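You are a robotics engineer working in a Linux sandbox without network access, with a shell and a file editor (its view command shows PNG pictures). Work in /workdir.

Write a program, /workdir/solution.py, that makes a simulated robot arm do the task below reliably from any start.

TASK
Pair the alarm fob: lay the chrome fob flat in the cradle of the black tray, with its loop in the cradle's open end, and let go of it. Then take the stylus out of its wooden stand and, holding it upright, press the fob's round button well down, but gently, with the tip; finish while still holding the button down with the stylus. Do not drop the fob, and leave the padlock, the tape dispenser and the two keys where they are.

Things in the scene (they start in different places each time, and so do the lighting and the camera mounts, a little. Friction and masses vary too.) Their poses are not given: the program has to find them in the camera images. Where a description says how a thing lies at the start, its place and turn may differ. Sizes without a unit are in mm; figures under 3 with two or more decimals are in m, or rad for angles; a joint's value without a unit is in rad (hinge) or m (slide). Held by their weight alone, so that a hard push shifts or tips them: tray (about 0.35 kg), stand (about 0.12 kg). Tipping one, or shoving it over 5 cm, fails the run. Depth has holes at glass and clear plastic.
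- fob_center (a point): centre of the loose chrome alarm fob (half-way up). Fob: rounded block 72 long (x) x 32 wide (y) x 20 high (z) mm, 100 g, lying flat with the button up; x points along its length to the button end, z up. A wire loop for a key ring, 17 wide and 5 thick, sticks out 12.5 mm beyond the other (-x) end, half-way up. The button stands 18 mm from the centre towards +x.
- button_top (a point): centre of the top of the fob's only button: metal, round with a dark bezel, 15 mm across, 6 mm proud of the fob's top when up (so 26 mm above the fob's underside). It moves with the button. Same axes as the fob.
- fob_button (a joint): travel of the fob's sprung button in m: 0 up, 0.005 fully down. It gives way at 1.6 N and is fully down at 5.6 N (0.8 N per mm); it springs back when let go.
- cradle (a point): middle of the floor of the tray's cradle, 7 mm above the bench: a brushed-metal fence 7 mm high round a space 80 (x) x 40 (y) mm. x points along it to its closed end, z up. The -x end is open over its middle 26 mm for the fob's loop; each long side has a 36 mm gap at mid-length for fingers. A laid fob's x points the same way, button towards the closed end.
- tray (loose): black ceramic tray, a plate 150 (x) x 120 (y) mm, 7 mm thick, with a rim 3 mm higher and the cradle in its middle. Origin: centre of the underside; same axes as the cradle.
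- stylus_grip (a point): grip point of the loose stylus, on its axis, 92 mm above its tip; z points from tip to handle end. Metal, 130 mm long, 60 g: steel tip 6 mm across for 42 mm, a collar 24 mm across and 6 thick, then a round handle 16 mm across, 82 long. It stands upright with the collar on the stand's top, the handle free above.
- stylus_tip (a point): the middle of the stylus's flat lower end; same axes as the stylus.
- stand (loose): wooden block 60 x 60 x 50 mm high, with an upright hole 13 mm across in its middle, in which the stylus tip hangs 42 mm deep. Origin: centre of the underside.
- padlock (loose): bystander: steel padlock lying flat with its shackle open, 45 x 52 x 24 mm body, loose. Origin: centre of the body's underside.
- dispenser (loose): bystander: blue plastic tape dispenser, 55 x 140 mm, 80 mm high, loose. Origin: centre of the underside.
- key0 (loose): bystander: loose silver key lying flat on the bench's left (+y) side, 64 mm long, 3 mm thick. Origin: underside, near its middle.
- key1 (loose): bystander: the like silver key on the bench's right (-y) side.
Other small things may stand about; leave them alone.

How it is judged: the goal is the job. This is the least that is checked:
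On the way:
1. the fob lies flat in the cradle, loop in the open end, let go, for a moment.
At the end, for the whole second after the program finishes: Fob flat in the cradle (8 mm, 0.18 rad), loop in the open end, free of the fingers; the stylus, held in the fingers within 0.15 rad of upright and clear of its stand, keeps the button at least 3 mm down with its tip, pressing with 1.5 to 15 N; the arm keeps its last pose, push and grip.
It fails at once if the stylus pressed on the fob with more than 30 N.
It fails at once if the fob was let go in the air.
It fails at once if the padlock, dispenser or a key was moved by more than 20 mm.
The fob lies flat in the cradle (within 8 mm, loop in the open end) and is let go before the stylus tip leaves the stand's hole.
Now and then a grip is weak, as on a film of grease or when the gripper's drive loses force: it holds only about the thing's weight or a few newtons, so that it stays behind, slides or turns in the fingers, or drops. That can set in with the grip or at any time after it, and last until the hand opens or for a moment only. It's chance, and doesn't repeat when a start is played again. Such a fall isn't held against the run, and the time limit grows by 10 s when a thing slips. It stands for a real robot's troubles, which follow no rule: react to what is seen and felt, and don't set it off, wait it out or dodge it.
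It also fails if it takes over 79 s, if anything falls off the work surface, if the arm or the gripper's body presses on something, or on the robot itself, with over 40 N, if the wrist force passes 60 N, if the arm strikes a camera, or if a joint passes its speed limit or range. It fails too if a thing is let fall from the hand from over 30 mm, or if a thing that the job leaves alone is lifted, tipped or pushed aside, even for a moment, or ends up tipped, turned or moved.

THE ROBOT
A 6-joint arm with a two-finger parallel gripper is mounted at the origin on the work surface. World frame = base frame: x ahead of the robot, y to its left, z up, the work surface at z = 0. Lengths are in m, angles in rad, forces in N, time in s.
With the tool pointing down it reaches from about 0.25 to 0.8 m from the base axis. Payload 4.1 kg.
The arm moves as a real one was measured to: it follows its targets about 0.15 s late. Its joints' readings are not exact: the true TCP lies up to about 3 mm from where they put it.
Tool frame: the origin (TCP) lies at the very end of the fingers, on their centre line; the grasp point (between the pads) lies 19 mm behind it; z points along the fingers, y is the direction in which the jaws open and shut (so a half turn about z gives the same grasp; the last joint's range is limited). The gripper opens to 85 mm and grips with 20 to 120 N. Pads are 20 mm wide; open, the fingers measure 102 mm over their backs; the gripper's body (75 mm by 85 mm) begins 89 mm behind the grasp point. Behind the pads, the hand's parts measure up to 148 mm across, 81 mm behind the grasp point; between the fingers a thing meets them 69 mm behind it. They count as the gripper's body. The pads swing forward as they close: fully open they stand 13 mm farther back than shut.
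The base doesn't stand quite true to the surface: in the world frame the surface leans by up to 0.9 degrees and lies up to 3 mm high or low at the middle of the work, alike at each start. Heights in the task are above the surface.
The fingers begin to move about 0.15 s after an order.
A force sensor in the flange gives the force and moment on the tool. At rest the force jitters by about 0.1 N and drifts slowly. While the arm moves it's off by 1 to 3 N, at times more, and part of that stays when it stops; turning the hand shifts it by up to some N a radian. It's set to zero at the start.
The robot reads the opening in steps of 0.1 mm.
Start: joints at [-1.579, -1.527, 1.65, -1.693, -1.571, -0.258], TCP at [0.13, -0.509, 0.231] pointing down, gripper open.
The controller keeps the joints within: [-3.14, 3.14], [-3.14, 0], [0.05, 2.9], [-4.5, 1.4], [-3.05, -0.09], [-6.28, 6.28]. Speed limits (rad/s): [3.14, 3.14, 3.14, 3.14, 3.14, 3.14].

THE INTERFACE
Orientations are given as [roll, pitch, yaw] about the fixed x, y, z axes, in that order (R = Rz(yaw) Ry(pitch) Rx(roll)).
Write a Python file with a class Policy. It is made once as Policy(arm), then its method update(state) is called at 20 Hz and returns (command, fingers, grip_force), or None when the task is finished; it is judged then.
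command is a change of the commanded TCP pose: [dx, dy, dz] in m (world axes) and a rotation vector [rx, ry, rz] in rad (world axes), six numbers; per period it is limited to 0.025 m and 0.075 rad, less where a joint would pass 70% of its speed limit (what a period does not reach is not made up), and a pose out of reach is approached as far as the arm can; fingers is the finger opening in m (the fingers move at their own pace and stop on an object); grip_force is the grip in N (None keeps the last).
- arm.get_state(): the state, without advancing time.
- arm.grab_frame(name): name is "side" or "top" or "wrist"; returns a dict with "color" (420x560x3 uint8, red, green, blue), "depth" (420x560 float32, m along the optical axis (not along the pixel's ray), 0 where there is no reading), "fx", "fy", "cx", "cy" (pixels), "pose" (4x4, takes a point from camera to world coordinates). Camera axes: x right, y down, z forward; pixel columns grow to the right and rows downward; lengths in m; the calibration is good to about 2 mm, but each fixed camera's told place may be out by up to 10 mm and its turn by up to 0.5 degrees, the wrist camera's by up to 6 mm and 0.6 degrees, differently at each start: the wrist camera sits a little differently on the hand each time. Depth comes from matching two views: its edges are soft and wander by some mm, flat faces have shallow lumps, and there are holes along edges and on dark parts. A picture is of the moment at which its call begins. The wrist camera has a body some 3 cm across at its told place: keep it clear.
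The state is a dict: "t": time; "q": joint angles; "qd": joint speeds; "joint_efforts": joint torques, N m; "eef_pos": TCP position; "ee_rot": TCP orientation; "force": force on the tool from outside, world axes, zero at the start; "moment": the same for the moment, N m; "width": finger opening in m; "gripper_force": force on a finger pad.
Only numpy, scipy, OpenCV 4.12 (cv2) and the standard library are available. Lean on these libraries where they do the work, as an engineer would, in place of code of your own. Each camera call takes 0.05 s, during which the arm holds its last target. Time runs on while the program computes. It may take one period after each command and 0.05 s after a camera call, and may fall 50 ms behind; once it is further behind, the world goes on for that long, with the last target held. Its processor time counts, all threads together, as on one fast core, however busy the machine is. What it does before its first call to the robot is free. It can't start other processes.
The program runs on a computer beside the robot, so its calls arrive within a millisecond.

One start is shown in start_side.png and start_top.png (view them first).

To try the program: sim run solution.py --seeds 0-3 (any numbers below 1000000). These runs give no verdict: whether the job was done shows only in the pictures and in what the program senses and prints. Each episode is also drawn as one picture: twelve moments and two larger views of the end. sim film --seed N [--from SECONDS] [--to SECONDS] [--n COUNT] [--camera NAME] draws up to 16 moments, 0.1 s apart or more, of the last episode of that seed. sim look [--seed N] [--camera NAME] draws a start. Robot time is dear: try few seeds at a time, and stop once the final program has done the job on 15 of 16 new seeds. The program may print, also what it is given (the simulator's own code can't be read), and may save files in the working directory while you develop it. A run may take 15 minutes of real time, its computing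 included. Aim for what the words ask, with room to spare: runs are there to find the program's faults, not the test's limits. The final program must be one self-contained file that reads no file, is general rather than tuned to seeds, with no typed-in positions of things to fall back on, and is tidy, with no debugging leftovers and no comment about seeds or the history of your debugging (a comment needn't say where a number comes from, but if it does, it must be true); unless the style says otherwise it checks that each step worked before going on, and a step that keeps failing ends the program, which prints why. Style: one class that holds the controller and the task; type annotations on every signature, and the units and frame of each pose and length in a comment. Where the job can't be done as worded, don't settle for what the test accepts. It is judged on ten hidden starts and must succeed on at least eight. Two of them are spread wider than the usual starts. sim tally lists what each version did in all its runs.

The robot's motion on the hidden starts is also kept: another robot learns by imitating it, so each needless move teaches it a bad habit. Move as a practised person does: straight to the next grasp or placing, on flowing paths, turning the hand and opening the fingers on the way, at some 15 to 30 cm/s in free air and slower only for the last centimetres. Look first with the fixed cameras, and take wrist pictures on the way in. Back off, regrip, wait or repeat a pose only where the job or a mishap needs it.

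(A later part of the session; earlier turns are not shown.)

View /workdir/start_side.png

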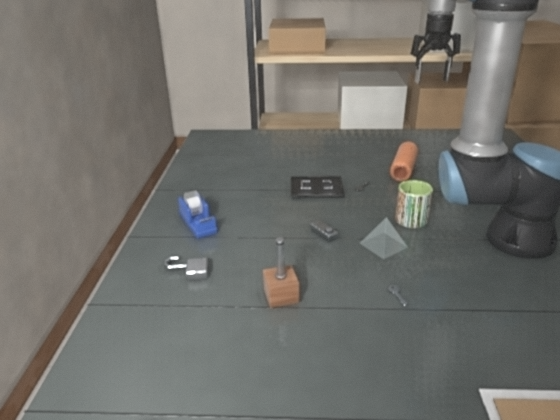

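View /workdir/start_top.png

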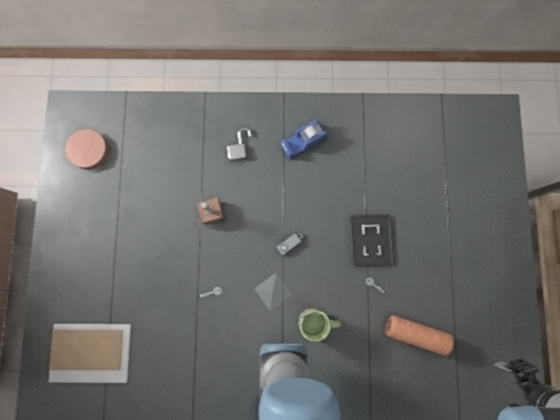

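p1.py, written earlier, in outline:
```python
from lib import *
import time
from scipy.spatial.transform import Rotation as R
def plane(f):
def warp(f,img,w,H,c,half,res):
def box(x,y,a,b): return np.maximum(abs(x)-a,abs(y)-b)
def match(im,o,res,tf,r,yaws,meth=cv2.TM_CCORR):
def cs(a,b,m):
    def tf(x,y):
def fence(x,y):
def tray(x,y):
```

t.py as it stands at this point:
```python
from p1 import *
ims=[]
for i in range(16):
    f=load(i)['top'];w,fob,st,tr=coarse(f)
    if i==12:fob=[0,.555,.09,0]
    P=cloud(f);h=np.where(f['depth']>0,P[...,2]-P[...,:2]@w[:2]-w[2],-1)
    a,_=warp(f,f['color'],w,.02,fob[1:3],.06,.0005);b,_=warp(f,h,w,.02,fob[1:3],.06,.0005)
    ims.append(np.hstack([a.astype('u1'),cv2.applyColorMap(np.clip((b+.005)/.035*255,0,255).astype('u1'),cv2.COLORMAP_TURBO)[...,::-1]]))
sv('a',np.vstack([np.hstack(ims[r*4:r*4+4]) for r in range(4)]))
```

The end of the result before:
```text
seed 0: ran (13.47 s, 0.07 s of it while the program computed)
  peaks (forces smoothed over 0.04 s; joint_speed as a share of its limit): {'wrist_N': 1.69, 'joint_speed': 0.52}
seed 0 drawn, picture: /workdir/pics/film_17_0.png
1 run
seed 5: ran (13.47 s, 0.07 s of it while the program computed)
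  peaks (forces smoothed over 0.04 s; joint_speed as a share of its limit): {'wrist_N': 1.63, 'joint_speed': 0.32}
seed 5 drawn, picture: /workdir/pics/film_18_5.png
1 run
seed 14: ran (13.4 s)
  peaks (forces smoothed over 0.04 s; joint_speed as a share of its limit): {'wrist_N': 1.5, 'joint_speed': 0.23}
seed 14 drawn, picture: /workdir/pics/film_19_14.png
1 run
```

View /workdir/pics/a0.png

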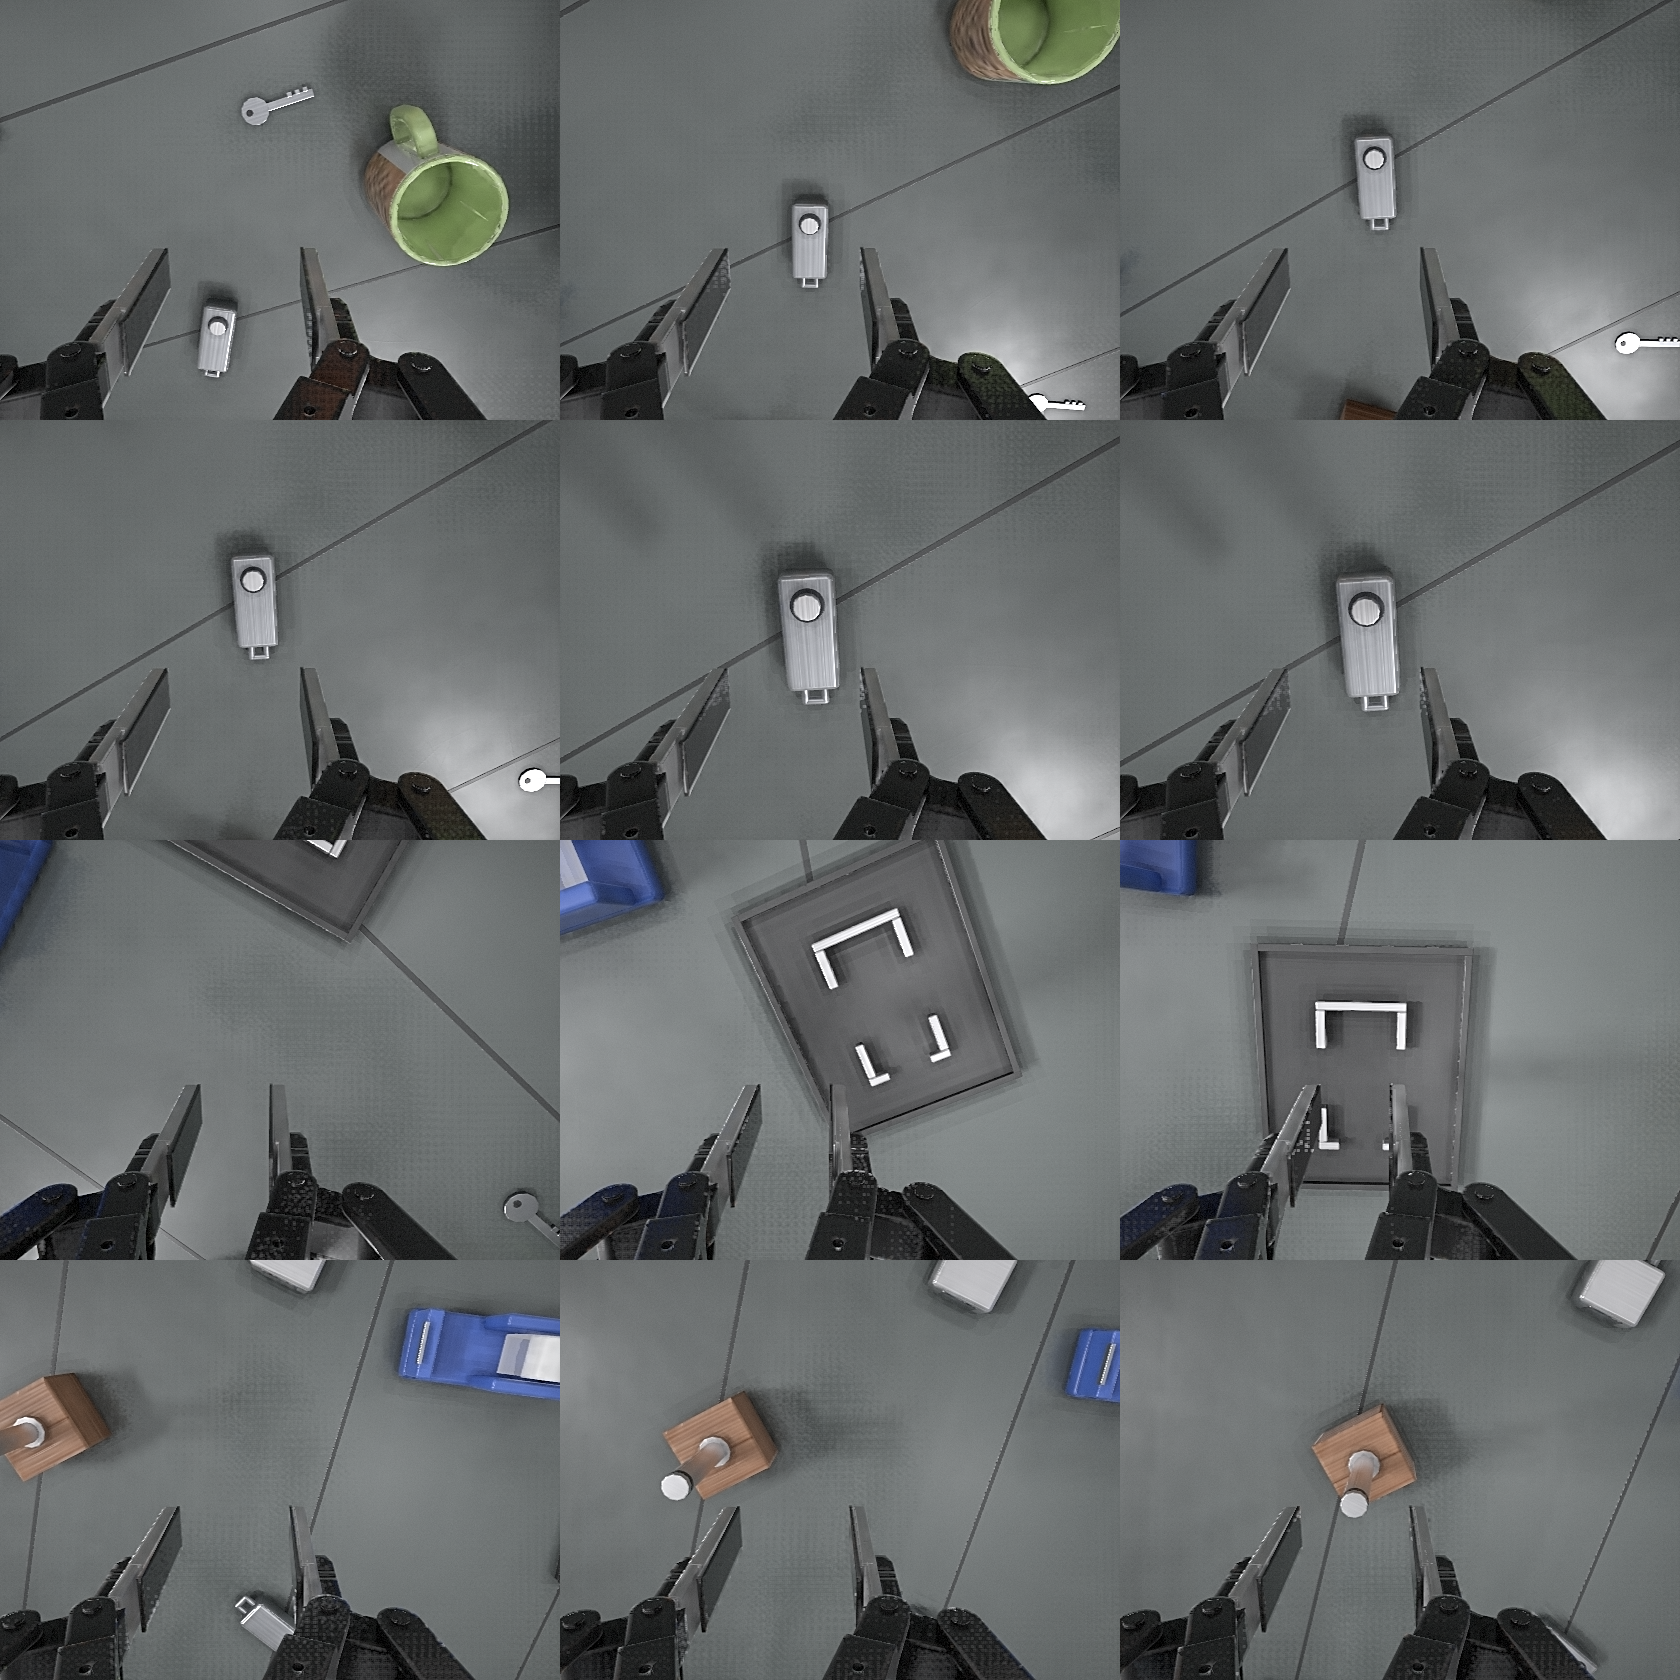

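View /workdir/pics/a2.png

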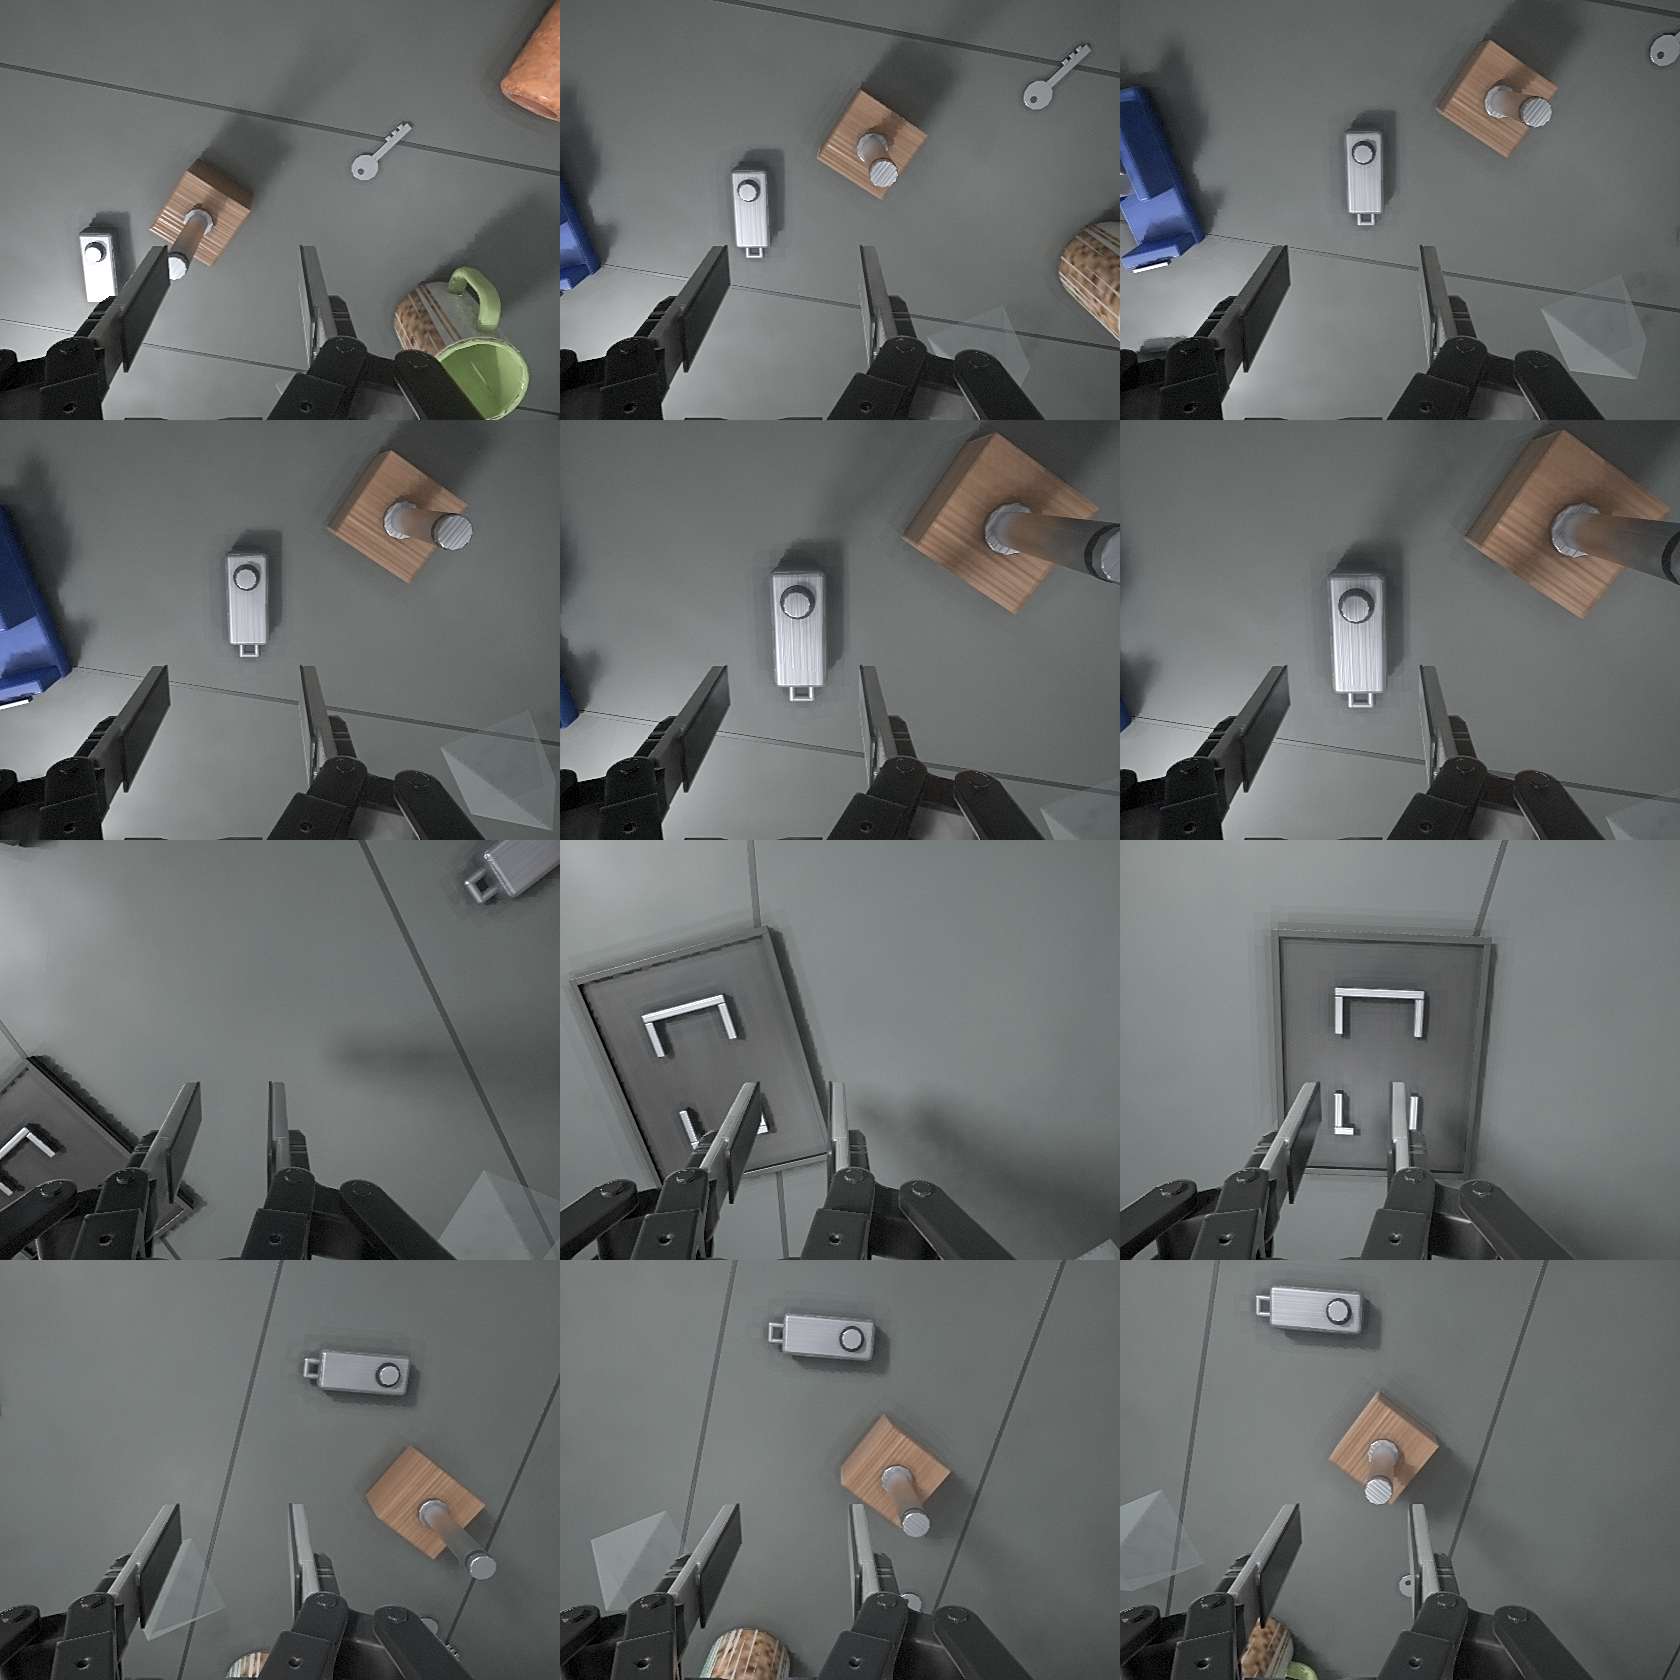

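```bash
cd /workdir; cat > t.py <<'E'
from p1 import *
np.set_printoptions(precision=4,suppress=True,linewidth=150)
rows=[]
for k in range(3):
    fr,log,(w0,fob,st,tr)=pickle.load(open('d/l%d.pkl'%k,'rb'))
    r=[];r2=[]
    for i,o,H in((7,fob,.02),(9,tr,.014),(15,st,.056),(15,st,.138)):
        f=fr[i];w=plane(f);P=cloud(f);h=np.where(f['depth']>0,P[...,2]-P[...,:2]@w[:2]-w[2],-1)
        a,_=warp(f,f['color'],w,H,o[1:3],.06,.0004);b,_=warp(f,h,w,H,o[1:3],.06,.0004)
        r.append(a.clip(0,255).astype('u1'));r2.append(cv2.applyColorMap(np.clip((b-H+.02)/.03*255,0,255).astype('u1'),cv2.COLORMAP_TURBO)[...,::-1])
    rows+=[np.hstack(r),np.hstack(r2)]
    print(w0,[ (f['tag'],round(plane(f)@[*f['st']['eef_pos'][:2],1]-w0@[*f['st']['eef_pos'][:2],1],4)) for f in fr[2:]])
sv('a',np.vstack(rows))
for s,p,y in log[:100]: print(round(s['t'],2),p,s['eef_pos']-p,s['qd'][0].round(3),s['force'].round(1),s['width'])
E
python3 t.py
```

View /workdir/pics/a.png

```text
[-0.0128 -0.0071  0.0091] [('fob', np.float64(0.0013)), ('fob', np.float64(0.0013)), ('fob', np.float64(0.0013)), ('fob', np.float64(0.001)), ('fob', np.float64(0.0007)), ('fob', np.float64(0.0007)), ('tray', np.float64(0.0015)), ('tray', np.float64(0.0021)), ('tray', np.float64(0.0024)), ('tray', np.float64(0.0024)), ('stand', np.float64(0.002)), ('stand', np.float64(0.0018)), ('stand', np.float64(0.0017)), ('stand', np.float64(0.0017))]
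[-0.0106 -0.0077  0.0011] [('fob', np.float64(-0.0009)), ('fob', np.float64(-0.0008)), ('fob', np.float64(-0.0008)), ('fob', np.float64(-0.0006)), ('fob', np.float64(0.0)), ('fob', np.float64(0.0002)), ('tray', np.float64(-0.0)), ('tray', np.float64(0.0)), ('tray', np.float64(0.0001)), ('tray', np.float64(0.0001)), ('stand', np.float64(-0.0006)), ('stand', np.float64(-0.0006)), ('stand', np.float64(-0.0004)), ('stand', np.float64(-0.0004))]
[-0.0109 -0.0104  0.0063] [('fob', np.float64(0.0038)), ('fob', np.float64(0.004)), ('fob', np.float64(0.0042)), ('fob', np.float64(0.0037)), ('fob', np.float64(0.0031)), ('fob', np.float64(0.0031)), ('tray', np.float64(0.0035)), ('tray', np.float64(0.004)), ('tray', np.float64(0.0037)), ('tray', np.float64(0.0037)), ('stand', np.float64(0.004)), ('stand', np.float64(0.0039)), ('stand', np.float64(0.0039)), ('stand', np.float64(0.0039))]
0.0 [ 0.1298 -0.5087  0.2312] [0. 0. 0.] -0.0 [0. 0. 0.] 0.085412
0.15 [ 0.1301 -0.5083  0.2311] [-0.0003 -0.0003  0.    ] 0.001 [ 0.   0.1 -0.2] 0.085412
0.2 [ 0.1312 -0.5073  0.231 ] [-0.0013 -0.0013  0.0002] 0.005 [ 0.2  0.  -0.2] 0.085412
0.25 [ 0.1329 -0.5056  0.2308] [-0.0028 -0.0027  0.0003] 0.019 [-0.3 -0.4 -0.1] 0.085412
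0.3 [ 0.1353 -0.5032  0.2305] [-0.0044 -0.0044  0.0005] 0.039 [-0.2 -0.4 -0.2] 0.079517
0.35 [ 0.1383 -0.5002  0.2302] [-0.0062 -0.0061  0.0007] 0.063 [ 0.2 -1.1  0. ] 0.07205
0.4 [ 0.1419 -0.4966  0.2297] [-0.0079 -0.0078  0.0008] 0.086 [-0.8  0.  -0.3] 0.06445200000000001
0.45 [ 0.1461 -0.4924  0.2292] [-0.0096 -0.0096  0.0011] 0.111 [-0.6 -0.2  0.4] 0.06012900000000001
0.5 [ 0.1509 -0.4877  0.2287] [-0.0113 -0.0112  0.0013] 0.137 [-1.   0.5 -0.3] 0.059998
0.55 [ 0.1562 -0.4825  0.2281] [-0.0129 -0.0129  0.0015] 0.162 [ 0.  -0.  -0.7] 0.059998
0.6 [ 0.1619 -0.4767  0.2274] [-0.0144 -0.0144  0.0017] 0.189 [-1.2 -0.8 -0.4] 0.059998
0.65 [ 0.1682 -0.4705  0.2266] [-0.0159 -0.0159  0.0018] 0.213 [-1.4  0.1  0.3] 0.059998
0.7 [ 0.1749 -0.4638  0.2258] [-0.0173 -0.0174  0.002 ] 0.24 [-1.1  0.1 -0.7] 0.059998
0.75 [ 0.1821 -0.4567  0.225 ] [-0.0186 -0.0187  0.0022] 0.266 [-1.  -0.  -0.1] 0.059998
0.8 [ 0.1897 -0.4492  0.2241] [-0.0198 -0.02    0.0024] 0.292 [-0.6 -0.2  0.6] 0.059998
0.85 [ 0.1976 -0.4412  0.2232] [-0.021  -0.0212  0.0025] 0.318 [-0.8 -0.5  0. ] 0.059998
0.9 [ 0.2059 -0.433   0.2222] [-0.0221 -0.0224  0.0027] 0.344 [-0.4  0.  -0.9] 0.059998
0.95 [ 0.2146 -0.4244  0.2212] [-0.0232 -0.0235  0.0028] 0.373 [-0.3  0.4  0.1] 0.059998
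1.0 [ 0.2236 -0.4155  0.2201] [-0.0241 -0.0245  0.0029] 0.398 [-0.5  0.6  0. ] 0.059998
1.05 [ 0.2328 -0.4062  0.219 ] [-0.025  -0.0254  0.003 ] 0.426 [-0.3 -0.7 -0.1] 0.059998
1.1 [ 0.2424 -0.3968  0.2179] [-0.0259 -0.0263  0.0031] 0.452 [-0.5 -0.3  0.6] 0.059998
1.15 [ 0.2521 -0.3871  0.2168] [-0.0266 -0.0272  0.0032] 0.478 [-1.  -1.  -0.4] 0.059998
1.2 [ 0.2621 -0.3771  0.2156] [-0.0273 -0.0279  0.0033] 0.506 [-1.7 -0.6 -0.1] 0.059998
1.25 [ 0.2723 -0.367   0.2144] [-0.028  -0.0286  0.0034] 0.531 [-1.2  0.5 -0.5] 0.059998
1.3 [ 0.2826 -0.3567  0.2132] [-0.0285 -0.0292  0.0035] 0.555 [ 0.2 -0.9 -1.6] 0.059998
1.35 [ 0.2931 -0.3463  0.2119] [-0.029  -0.0297  0.0035] 0.578 [-1.2 -0.1 -0.4] 0.059998
1.4 [ 0.3037 -0.3358  0.2107] [-0.0295 -0.0302  0.0036] 0.599 [-1.4 -0.6  0.3] 0.059998
1.45 [ 0.3144 -0.3251  0.2094] [-0.0298 -0.0306  0.0036] 0.619 [ 0.3 -0.9  0.6] 0.059998
1.5 [ 0.3252 -0.3144  0.2081] [-0.0301 -0.031   0.0037] 0.637 [ 0.1 -1.  -0.1] 0.059998
1.55 [ 0.336  -0.3036  0.2069] [-0.0303 -0.0312  0.0037] 0.652 [-0.5  0.2 -1.1] 0.059998
1.6 [ 0.3469 -0.2929  0.2056] [-0.0305 -0.0314  0.0037] 0.666 [ 0.2 -1.  -0.5] 0.059998
1.65 [ 0.3577 -0.2821  0.2043] [-0.0306 -0.0315  0.0037] 0.675 [ 0.9  0.1 -1.1] 0.059998
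1.7 [ 0.3686 -0.2713  0.203 ] [-0.0307 -0.0316  0.0037] 0.681 [-0.2 -0.4 -0.2] 0.059998
1.75 [ 0.3793 -0.2606  0.2018] [-0.0306 -0.0316  0.0037] 0.686 [-0.3  0.1 -0.7] 0.059998
1.8 [ 0.3901 -0.2499  0.2005] [-0.0306 -0.0315  0.0037] 0.687 [ 0.5 -0.5  0.1] 0.059998
1.85 [ 0.4007 -0.2394  0.1992] [-0.0304 -0.0313  0.0037] 0.685 [-0.5 -0.8 -0.3] 0.059998
1.9 [ 0.4112 -0.229   0.198 ] [-0.0302 -0.0311  0.0037] 0.68 [-0.2 -0.9  0.3] 0.059998
1.95 [ 0.4215 -0.2187  0.1968] [-0.0299 -0.0308  0.0036] 0.67 [-1.4  0.  -0.6] 0.059998
2.0 [ 0.4317 -0.2086  0.1956] [-0.0295 -0.0304  0.0036] 0.659 [ 0.1 -0.  -1.1] 0.059998
2.05 [ 0.4417 -0.1986  0.1944] [-0.0291 -0.0299  0.0036] 0.647 [-0.7  1.1  0.6] 0.059998
2.1 [ 0.4514 -0.1889  0.1933] [-0.0286 -0.0294  0.0035] 0.629 [ 0.2  0.9 -0.6] 0.059998
2.15 [ 0.4609 -0.1795  0.1921] [-0.028  -0.0288  0.0035] 0.612 [-0.4  0.4 -0.3] 0.059998
2.2 [ 0.4702 -0.1702  0.1911] [-0.0274 -0.0282  0.0034] 0.59 [0.2 0.3 0.4] 0.059998
2.3 [ 0.4792 -0.1613  0.19  ] [-0.019  -0.0195  0.0023] 0.391 [0.2 0.9 0.4] 0.059998
2.35 [ 0.4878 -0.1527  0.189 ] [-0.0212 -0.0216  0.0025] 0.391 [-1.4 -0.6  0.2] 0.059998
2.4 [ 0.4962 -0.1445  0.188 ] [-0.0225 -0.0228  0.0027] 0.424 [-1.   0.4 -0.2] 0.059998
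2.45 [ 0.5041 -0.1365  0.1871] [-0.0228 -0.0232  0.0028] 0.441 [-1.3 -0.  -1.1] 0.059998
2.5 [ 0.5117 -0.129   0.1862] [-0.0224 -0.0229  0.0028] 0.44 [-0.5  0.3 -0.4] 0.059998
2.55 [ 0.5188 -0.1219  0.1853] [-0.0217 -0.0222  0.0027] 0.428 [ 0.4  0.2 -0.3] 0.059998
2.6 [ 0.5256 -0.1152  0.1845] [-0.0207 -0.0212  0.0026] 0.407 [-0.1  0.7  0.7] 0.059998
2.65 [ 0.5318 -0.109   0.1838] [-0.0196 -0.02    0.0024] 0.383 [-0.5  0.2 -0.4] 0.059998
2.7 [ 0.5376 -0.1032  0.1831] [-0.0184 -0.0188  0.0023] 0.356 [-0.1 -0.2  0.2] 0.059998
2.8 [ 0.5429 -0.098   0.1825] [-0.012  -0.0121  0.0014] 0.223 [-0.   0.1  0.1] 0.059998
2.85 [ 0.5476 -0.0933  0.1819] [-0.0126 -0.0127  0.0015] 0.212 [-0.5  0.2  0. ] 0.059998
2.9 [ 0.5518 -0.0891  0.1814] [-0.0125 -0.0126  0.0015] 0.215 [-0.4  0.1 -0.3] 0.059998
2.95 [ 0.5555 -0.0855  0.181 ] [-0.0118 -0.0119  0.0014] 0.213 [-1.3  0.2 -0.1] 0.059998
3.0 [ 0.5585 -0.0825  0.1807] [-0.0106 -0.0107  0.0013] 0.197 [-0.5  0.4 -0.2] 0.059998
3.05 [ 0.5609 -0.0801  0.1804] [-0.0091 -0.0092  0.0011] 0.177 [-1.  -0.1 -1. ] 0.059998
3.1 [ 0.5626 -0.0784  0.1802] [-0.0075 -0.0075  0.0009] 0.149 [-0.  -0.5 -0.6] 0.059998
3.15 [ 0.5636 -0.0774  0.18  ] [-0.0057 -0.0057  0.0007] 0.123 [ 0.4  0.6 -0.2] 0.059998
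3.2 [ 0.564 -0.077  0.18 ] [-0.0038 -0.0038  0.0005] 0.092 [ 0.1  0.5 -0.2] 0.059998
3.3 [ 0.564  -0.077   0.1791] [-0.0012 -0.0012  0.001 ] 0.035 [ 0.1  0.2 -0.1] 0.059998
3.35 [ 0.564  -0.077   0.1766] [-0.0006 -0.0006  0.0032] 0.019 [-0.3 -0.2  0.2] 0.059998
3.4 [ 0.564  -0.077   0.1727] [-0.0003 -0.0003  0.0064] 0.01 [-0.1  0.5  0.5] 0.059998
3.45 [ 0.564  -0.077   0.1675] [-0.0001 -0.0002  0.0099] 0.006 [-0.3  0.1  0.9] 0.059998
3.5 [ 0.564  -0.077   0.1613] [ 0.0001 -0.0001  0.0133] 0.002 [ 0.4 -0.2  1. ] 0.059998
3.55 [ 0.564  -0.077   0.1541] [ 0.0001 -0.0001  0.0164] 0.001 [0.1 0.2 0.6] 0.059998
3.6 [ 0.564  -0.077   0.1462] [ 0.0002 -0.0001  0.0191] 0.0 [-0.6  0.2  1. ] 0.059998
3.65 [ 0.564  -0.077   0.1378] [ 0.0002 -0.0001  0.0214] 0.001 [-0.8  0.7 -0.4] 0.059998
3.7 [ 0.564 -0.077  0.129] [ 0.0003 -0.0001  0.023 ] -0.0 [-0.6  0.3 -0.1] 0.059998
3.75 [ 0.564 -0.077  0.12 ] [ 0.0003 -0.0001  0.0243] -0.0 [0.7 0.2 0.9] 0.059998
3.85 [ 0.564 -0.077  0.111] [-0.      0.      0.0179] -0.0 [ 0.4  0.4 -1.4] 0.059998
3.9 [ 0.564  -0.077   0.1022] [ 0.0001 -0.      0.0208] 0.0 [0.1 1.  1.1] 0.059998
3.95 [ 0.564  -0.077   0.0938] [ 0.0003 -0.0001  0.0226] -0.0 [0.2 0.3 0.7] 0.059998
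4.0 [ 0.564  -0.077   0.0859] [ 0.0003 -0.0001  0.0229] -0.0 [0.2 0.9 0.6] 0.059998
4.05 [ 0.564  -0.077   0.0788] [ 0.0002 -0.0001  0.0222] -0.0 [ 0.8 -0.1  0.3] 0.059998
4.1 [ 0.564  -0.077   0.0725] [ 0.0002 -0.0001  0.0206] -0.001 [-0.   0.6 -0.3] 0.059998
4.15 [ 0.564  -0.077   0.0673] [ 0.0001 -0.      0.0184] 0.0 [-0.8 -0.   0. ] 0.059998
4.2 [ 0.564  -0.077   0.0634] [ 0.0001 -0.      0.0155] -0.001 [-0.3  0.2 -0.5] 0.059998
4.25 [ 0.564  -0.077   0.0609] [0.     0.     0.0121] 0.0 [-0.6  0.5 -0.2] 0.059998
4.3 [ 0.564 -0.077  0.06 ] [-0.0001  0.      0.0082] -0.001 [ 0.   0.1 -0.6] 0.059998
4.4 [ 0.564 -0.077  0.06 ] [-0.0001  0.      0.0025] 0.0 [-0.2  0.5 -0.5] 0.059998
4.45 [ 0.564 -0.077  0.06 ] [-0.0001  0.0001  0.0013] -0.0 [0.1 0.5 0.1] 0.059998
4.5 [ 0.564 -0.077  0.06 ] [-0.0001  0.      0.0006] -0.0 [0.  0.3 0.8] 0.059998
4.55 [ 0.564 -0.077  0.06 ] [-0.0001  0.      0.0003] 0.0 [0.1 0.2 0.2] 0.059998
4.6 [ 0.564 -0.077  0.06 ] [-0.      0.      0.0001] -0.001 [-0.4  0.2  0.7] 0.059998
4.65 [ 0.564 -0.077  0.06 ] [-0.      0.      0.0001] 0.0 [-0.1  0.4  0.3] 0.059998
4.7 [ 0.564 -0.077  0.06 ] [-0.  0.  0.] 0.0 [-0.2  0.2  0.5] 0.059998
4.75 [ 0.564 -0.077  0.06 ] [-0.  0.  0.] 0.0 [-0.1  0.2  0.6] 0.059998
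4.85 [ 0.564  -0.077   0.0611] [-0.      0.     -0.0011] 0.001 [0.1 0.1 0.5] 0.059998
4.9 [ 0.564  -0.077   0.0642] [-0.0001  0.     -0.004 ] 0.001 [0.  0.3 0.1] 0.059998
4.95 [ 0.564  -0.077   0.0686] [-0.0001  0.     -0.0076] 0.0 [-0.   0.3 -0.7] 0.059998
5.0 [ 0.564  -0.077   0.0741] [-0.0002  0.0001 -0.011 ] 0.0 [-0.6  0.1 -1. ] 0.059998
5.05 [ 0.564 -0.077  0.08 ] [-0.0002  0.     -0.0137] -0.0 [ 0.1 -0.1 -1.5] 0.059998
5.1 [ 0.564  -0.077   0.0859] [-0.0001  0.     -0.0153] 0.0 [ 0.7 -0.1 -0.9] 0.059998
5.15 [ 0.564  -0.077   0.0914] [-0.      0.     -0.0157] 0.0 [ 0.5 -0.  -0.8] 0.059998
5.2 [ 0.564  -0.077   0.0958] [ 0.     -0.     -0.0148] 0.0 [-0.2 -0.  -0.4] 0.059998
5.25 [ 0.564  -0.077   0.0989] [ 0.0001 -0.     -0.0126] 0.001 [ 0.4  0.3 -0.3] 0.059998
5.3 [ 0.564 -0.077  0.1  ] [ 0.0002 -0.     -0.009 ] -0.001 [-0.4  0.2 -1. ] 0.059998
5.35 [ 0.5639 -0.0765  0.0999] [ 0.0003 -0.0005 -0.0052] 0.001 [ 0.2 -0.3 -0.1] 0.059998
```

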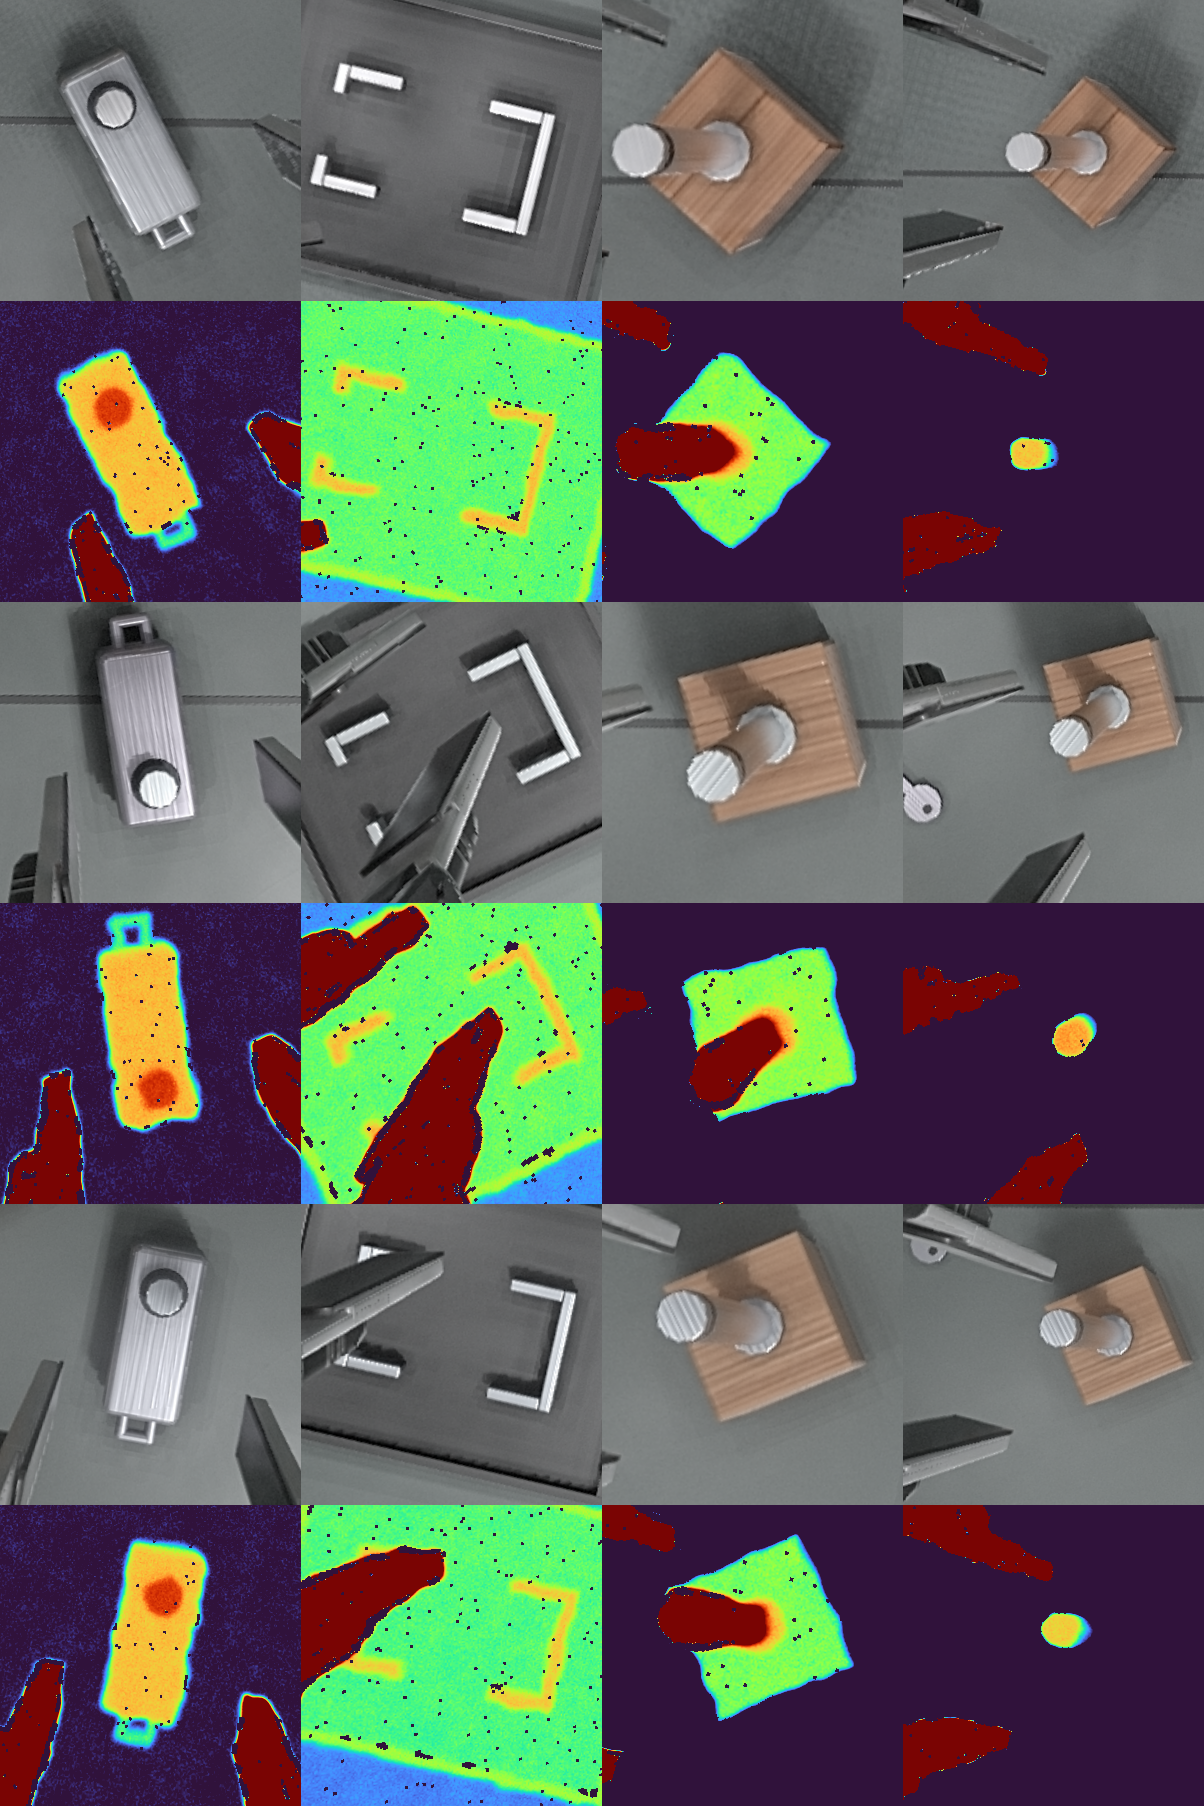

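```bash
cd /workdir; cat > t.py <<'E'
from p1 import *
np.set_printoptions(precision=2,suppress=True,linewidth=150)
def pairs(a,t=.0015,z0=-.013,z1=-.075,e=.0005):
    L=[]
    def seg(p,q,n,k): 
        for s in np.linspace(.08,.92,k): c=np.array(p)*(1-s)+np.array(q)*s;L.append((c+np.array(n),c-np.array(n)))
    seg((.01,-a,z0),(-.01,-a,z0),(0,0,.002),16)
    seg((-.01,-a,z0),(-.01,-a,-.05),(-.001,0,0),16)
    seg((.01,-a-t,z0),(.01,-a-t,-.06),(0,-e,0),16)
    seg((.01,a+t,z0),(.01,a+t,-.06),(0,e,0),16)
    seg((.01,a,z0),(.01,a,-.06),(0,-e,0),16)
    for s in(-1,1): seg((.01,s*a,z0),(.01,s*(a+t),z0),(0,0,.0015),4)
    return np.array(L)
def calib(f,st,**kw):
    T=np.eye(4);T[:3,:3]=R.from_euler('xyz',st['ee_rot']).as_matrix();T[:3,3]=st['eef_pos'];C=np.linalg.inv(T)@f['pose']
    Q=pairs(st['width']/2,**kw).reshape(-1,3);g=np.log(f['color'].mean(2).astype('f4')+10);b=np.zeros(3)
    for half,n,sig in((.009,15,1.5),(.0015,9,.7),(.0004,5,.7)):
        G=cv2.GaussianBlur(g,(0,0),sig);ax=np.linspace(-half,half,n);D=b+np.stack(np.meshgrid(ax,ax,ax),-1).reshape(-1,3)
        p=(((Q-C[:3,3])@C[:3,:3]).astype('f4')[None]-(D@C[:3,:3]).astype('f4')[:,None])
        v=cv2.remap(G,p[...,0]/p[...,2]*np.float32(f['fx'])+np.float32(f['cx']),p[...,1]/p[...,2]*np.float32(f['fy'])+np.float32(f['cy']),cv2.INTER_LINEAR)
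        s=np.tanh((v[:,::2]-v[:,1::2])/.6).mean(1);b=D[s.argmax()]
    return b,s.max(),T,C,Q
if __name__=='__main__':
  for kw in ({'t':.001},{'t':.002},{}):
    B=[];ims=[]
    for i in range(16):
        o=load(i);f=o['wrist'];t=time.time();b,s,T,C,Q=calib(f,o['st'],**kw);t=time.time()-t
        z=lambda f:plane(f)@[.13,-.51,1]*1000
        C[:3,3]+=b;g=dict(f,pose=T@C);B.append([*b*1000,z(f),z(g),s])
        if not kw:print(np.array(B[-1]),round(t,3))
        im=cv2.resize(f['color'],None,fx=3,fy=3,interpolation=cv2.INTER_CUBIC)
        p=(Q-C[:3,3])@C[:3,:3];uv=p[:,:2]/p[:,2:]*f['fx']+[f['cx'],f['cy']]
        for k,u in enumerate(uv): cv2.circle(im,tuple(((u+.5)*3-.5).round().astype(int)),1,(255,255*(k%2),0),-1)
        ims.append(np.hstack([im[230*3:400*3,30*3:150*3],im[230*3:400*3,295*3:395*3]]))
    print(kw,np.mean(B,0),np.std(B,0))
  sv('a',np.vstack([np.hstack(ims[:3]),np.hstack(ims[3:6])]))
E
python3 t.py
```

View /workdir/pics/a.png

```text
{'t': 0.001} [ 0.61  0.53  0.39 10.02  9.62  0.82] [2.41 2.45 2.6  3.56 1.97 0.04]
{'t': 0.002} [ 1.57  0.73 -0.93 10.02 10.94  0.75] [2.42 2.48 2.65 3.56 1.77 0.04]
[ 3.48 -1.29  1.11 12.79 11.68  0.78] 0.021
[ 2.77  4.43 -0.04 11.49 11.46  0.81] 0.023
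[ 4.61 -0.37 -2.37 10.1  12.45  0.84] 0.022
[ 0.    0.37  2.02 10.29  8.27  0.87] 0.03
[-0.54  0.37 -5.76  2.09  7.84  0.83] 0.022
[-4.23 -0.91 -3.52  3.13  6.69  0.84] 0.021
[ 0.37 -1.29  3.31 15.34 12.05  0.78] 0.024
[0.91 2.   0.04 8.84 8.76 0.85] 0.021
[ 1.66  2.57 -0.57 10.01 10.52  0.84] 0.021
[ 0.   -2.02 -0.01 10.66 10.71  0.74] 0.025
[ 3.86  4.23 -3.52  7.88 11.33  0.86] 0.022
[ 4.94 -1.49 -3.48  6.31  9.81  0.87] 0.02
[-1.82  0.91  2.91 13.03 10.12  0.85] 0.024
[ 0.2  -2.57  0.71 12.33 11.67  0.78] 0.021
[ 2.57 -0.91  0.16 13.67 13.5   0.77] 0.024
[-0.54  5.85  3.15 12.42  9.2   0.78] 0.022
{} [ 1.14  0.62 -0.37 10.02 10.38  0.82] [2.39 2.44 2.61 3.56 1.79 0.04]
```

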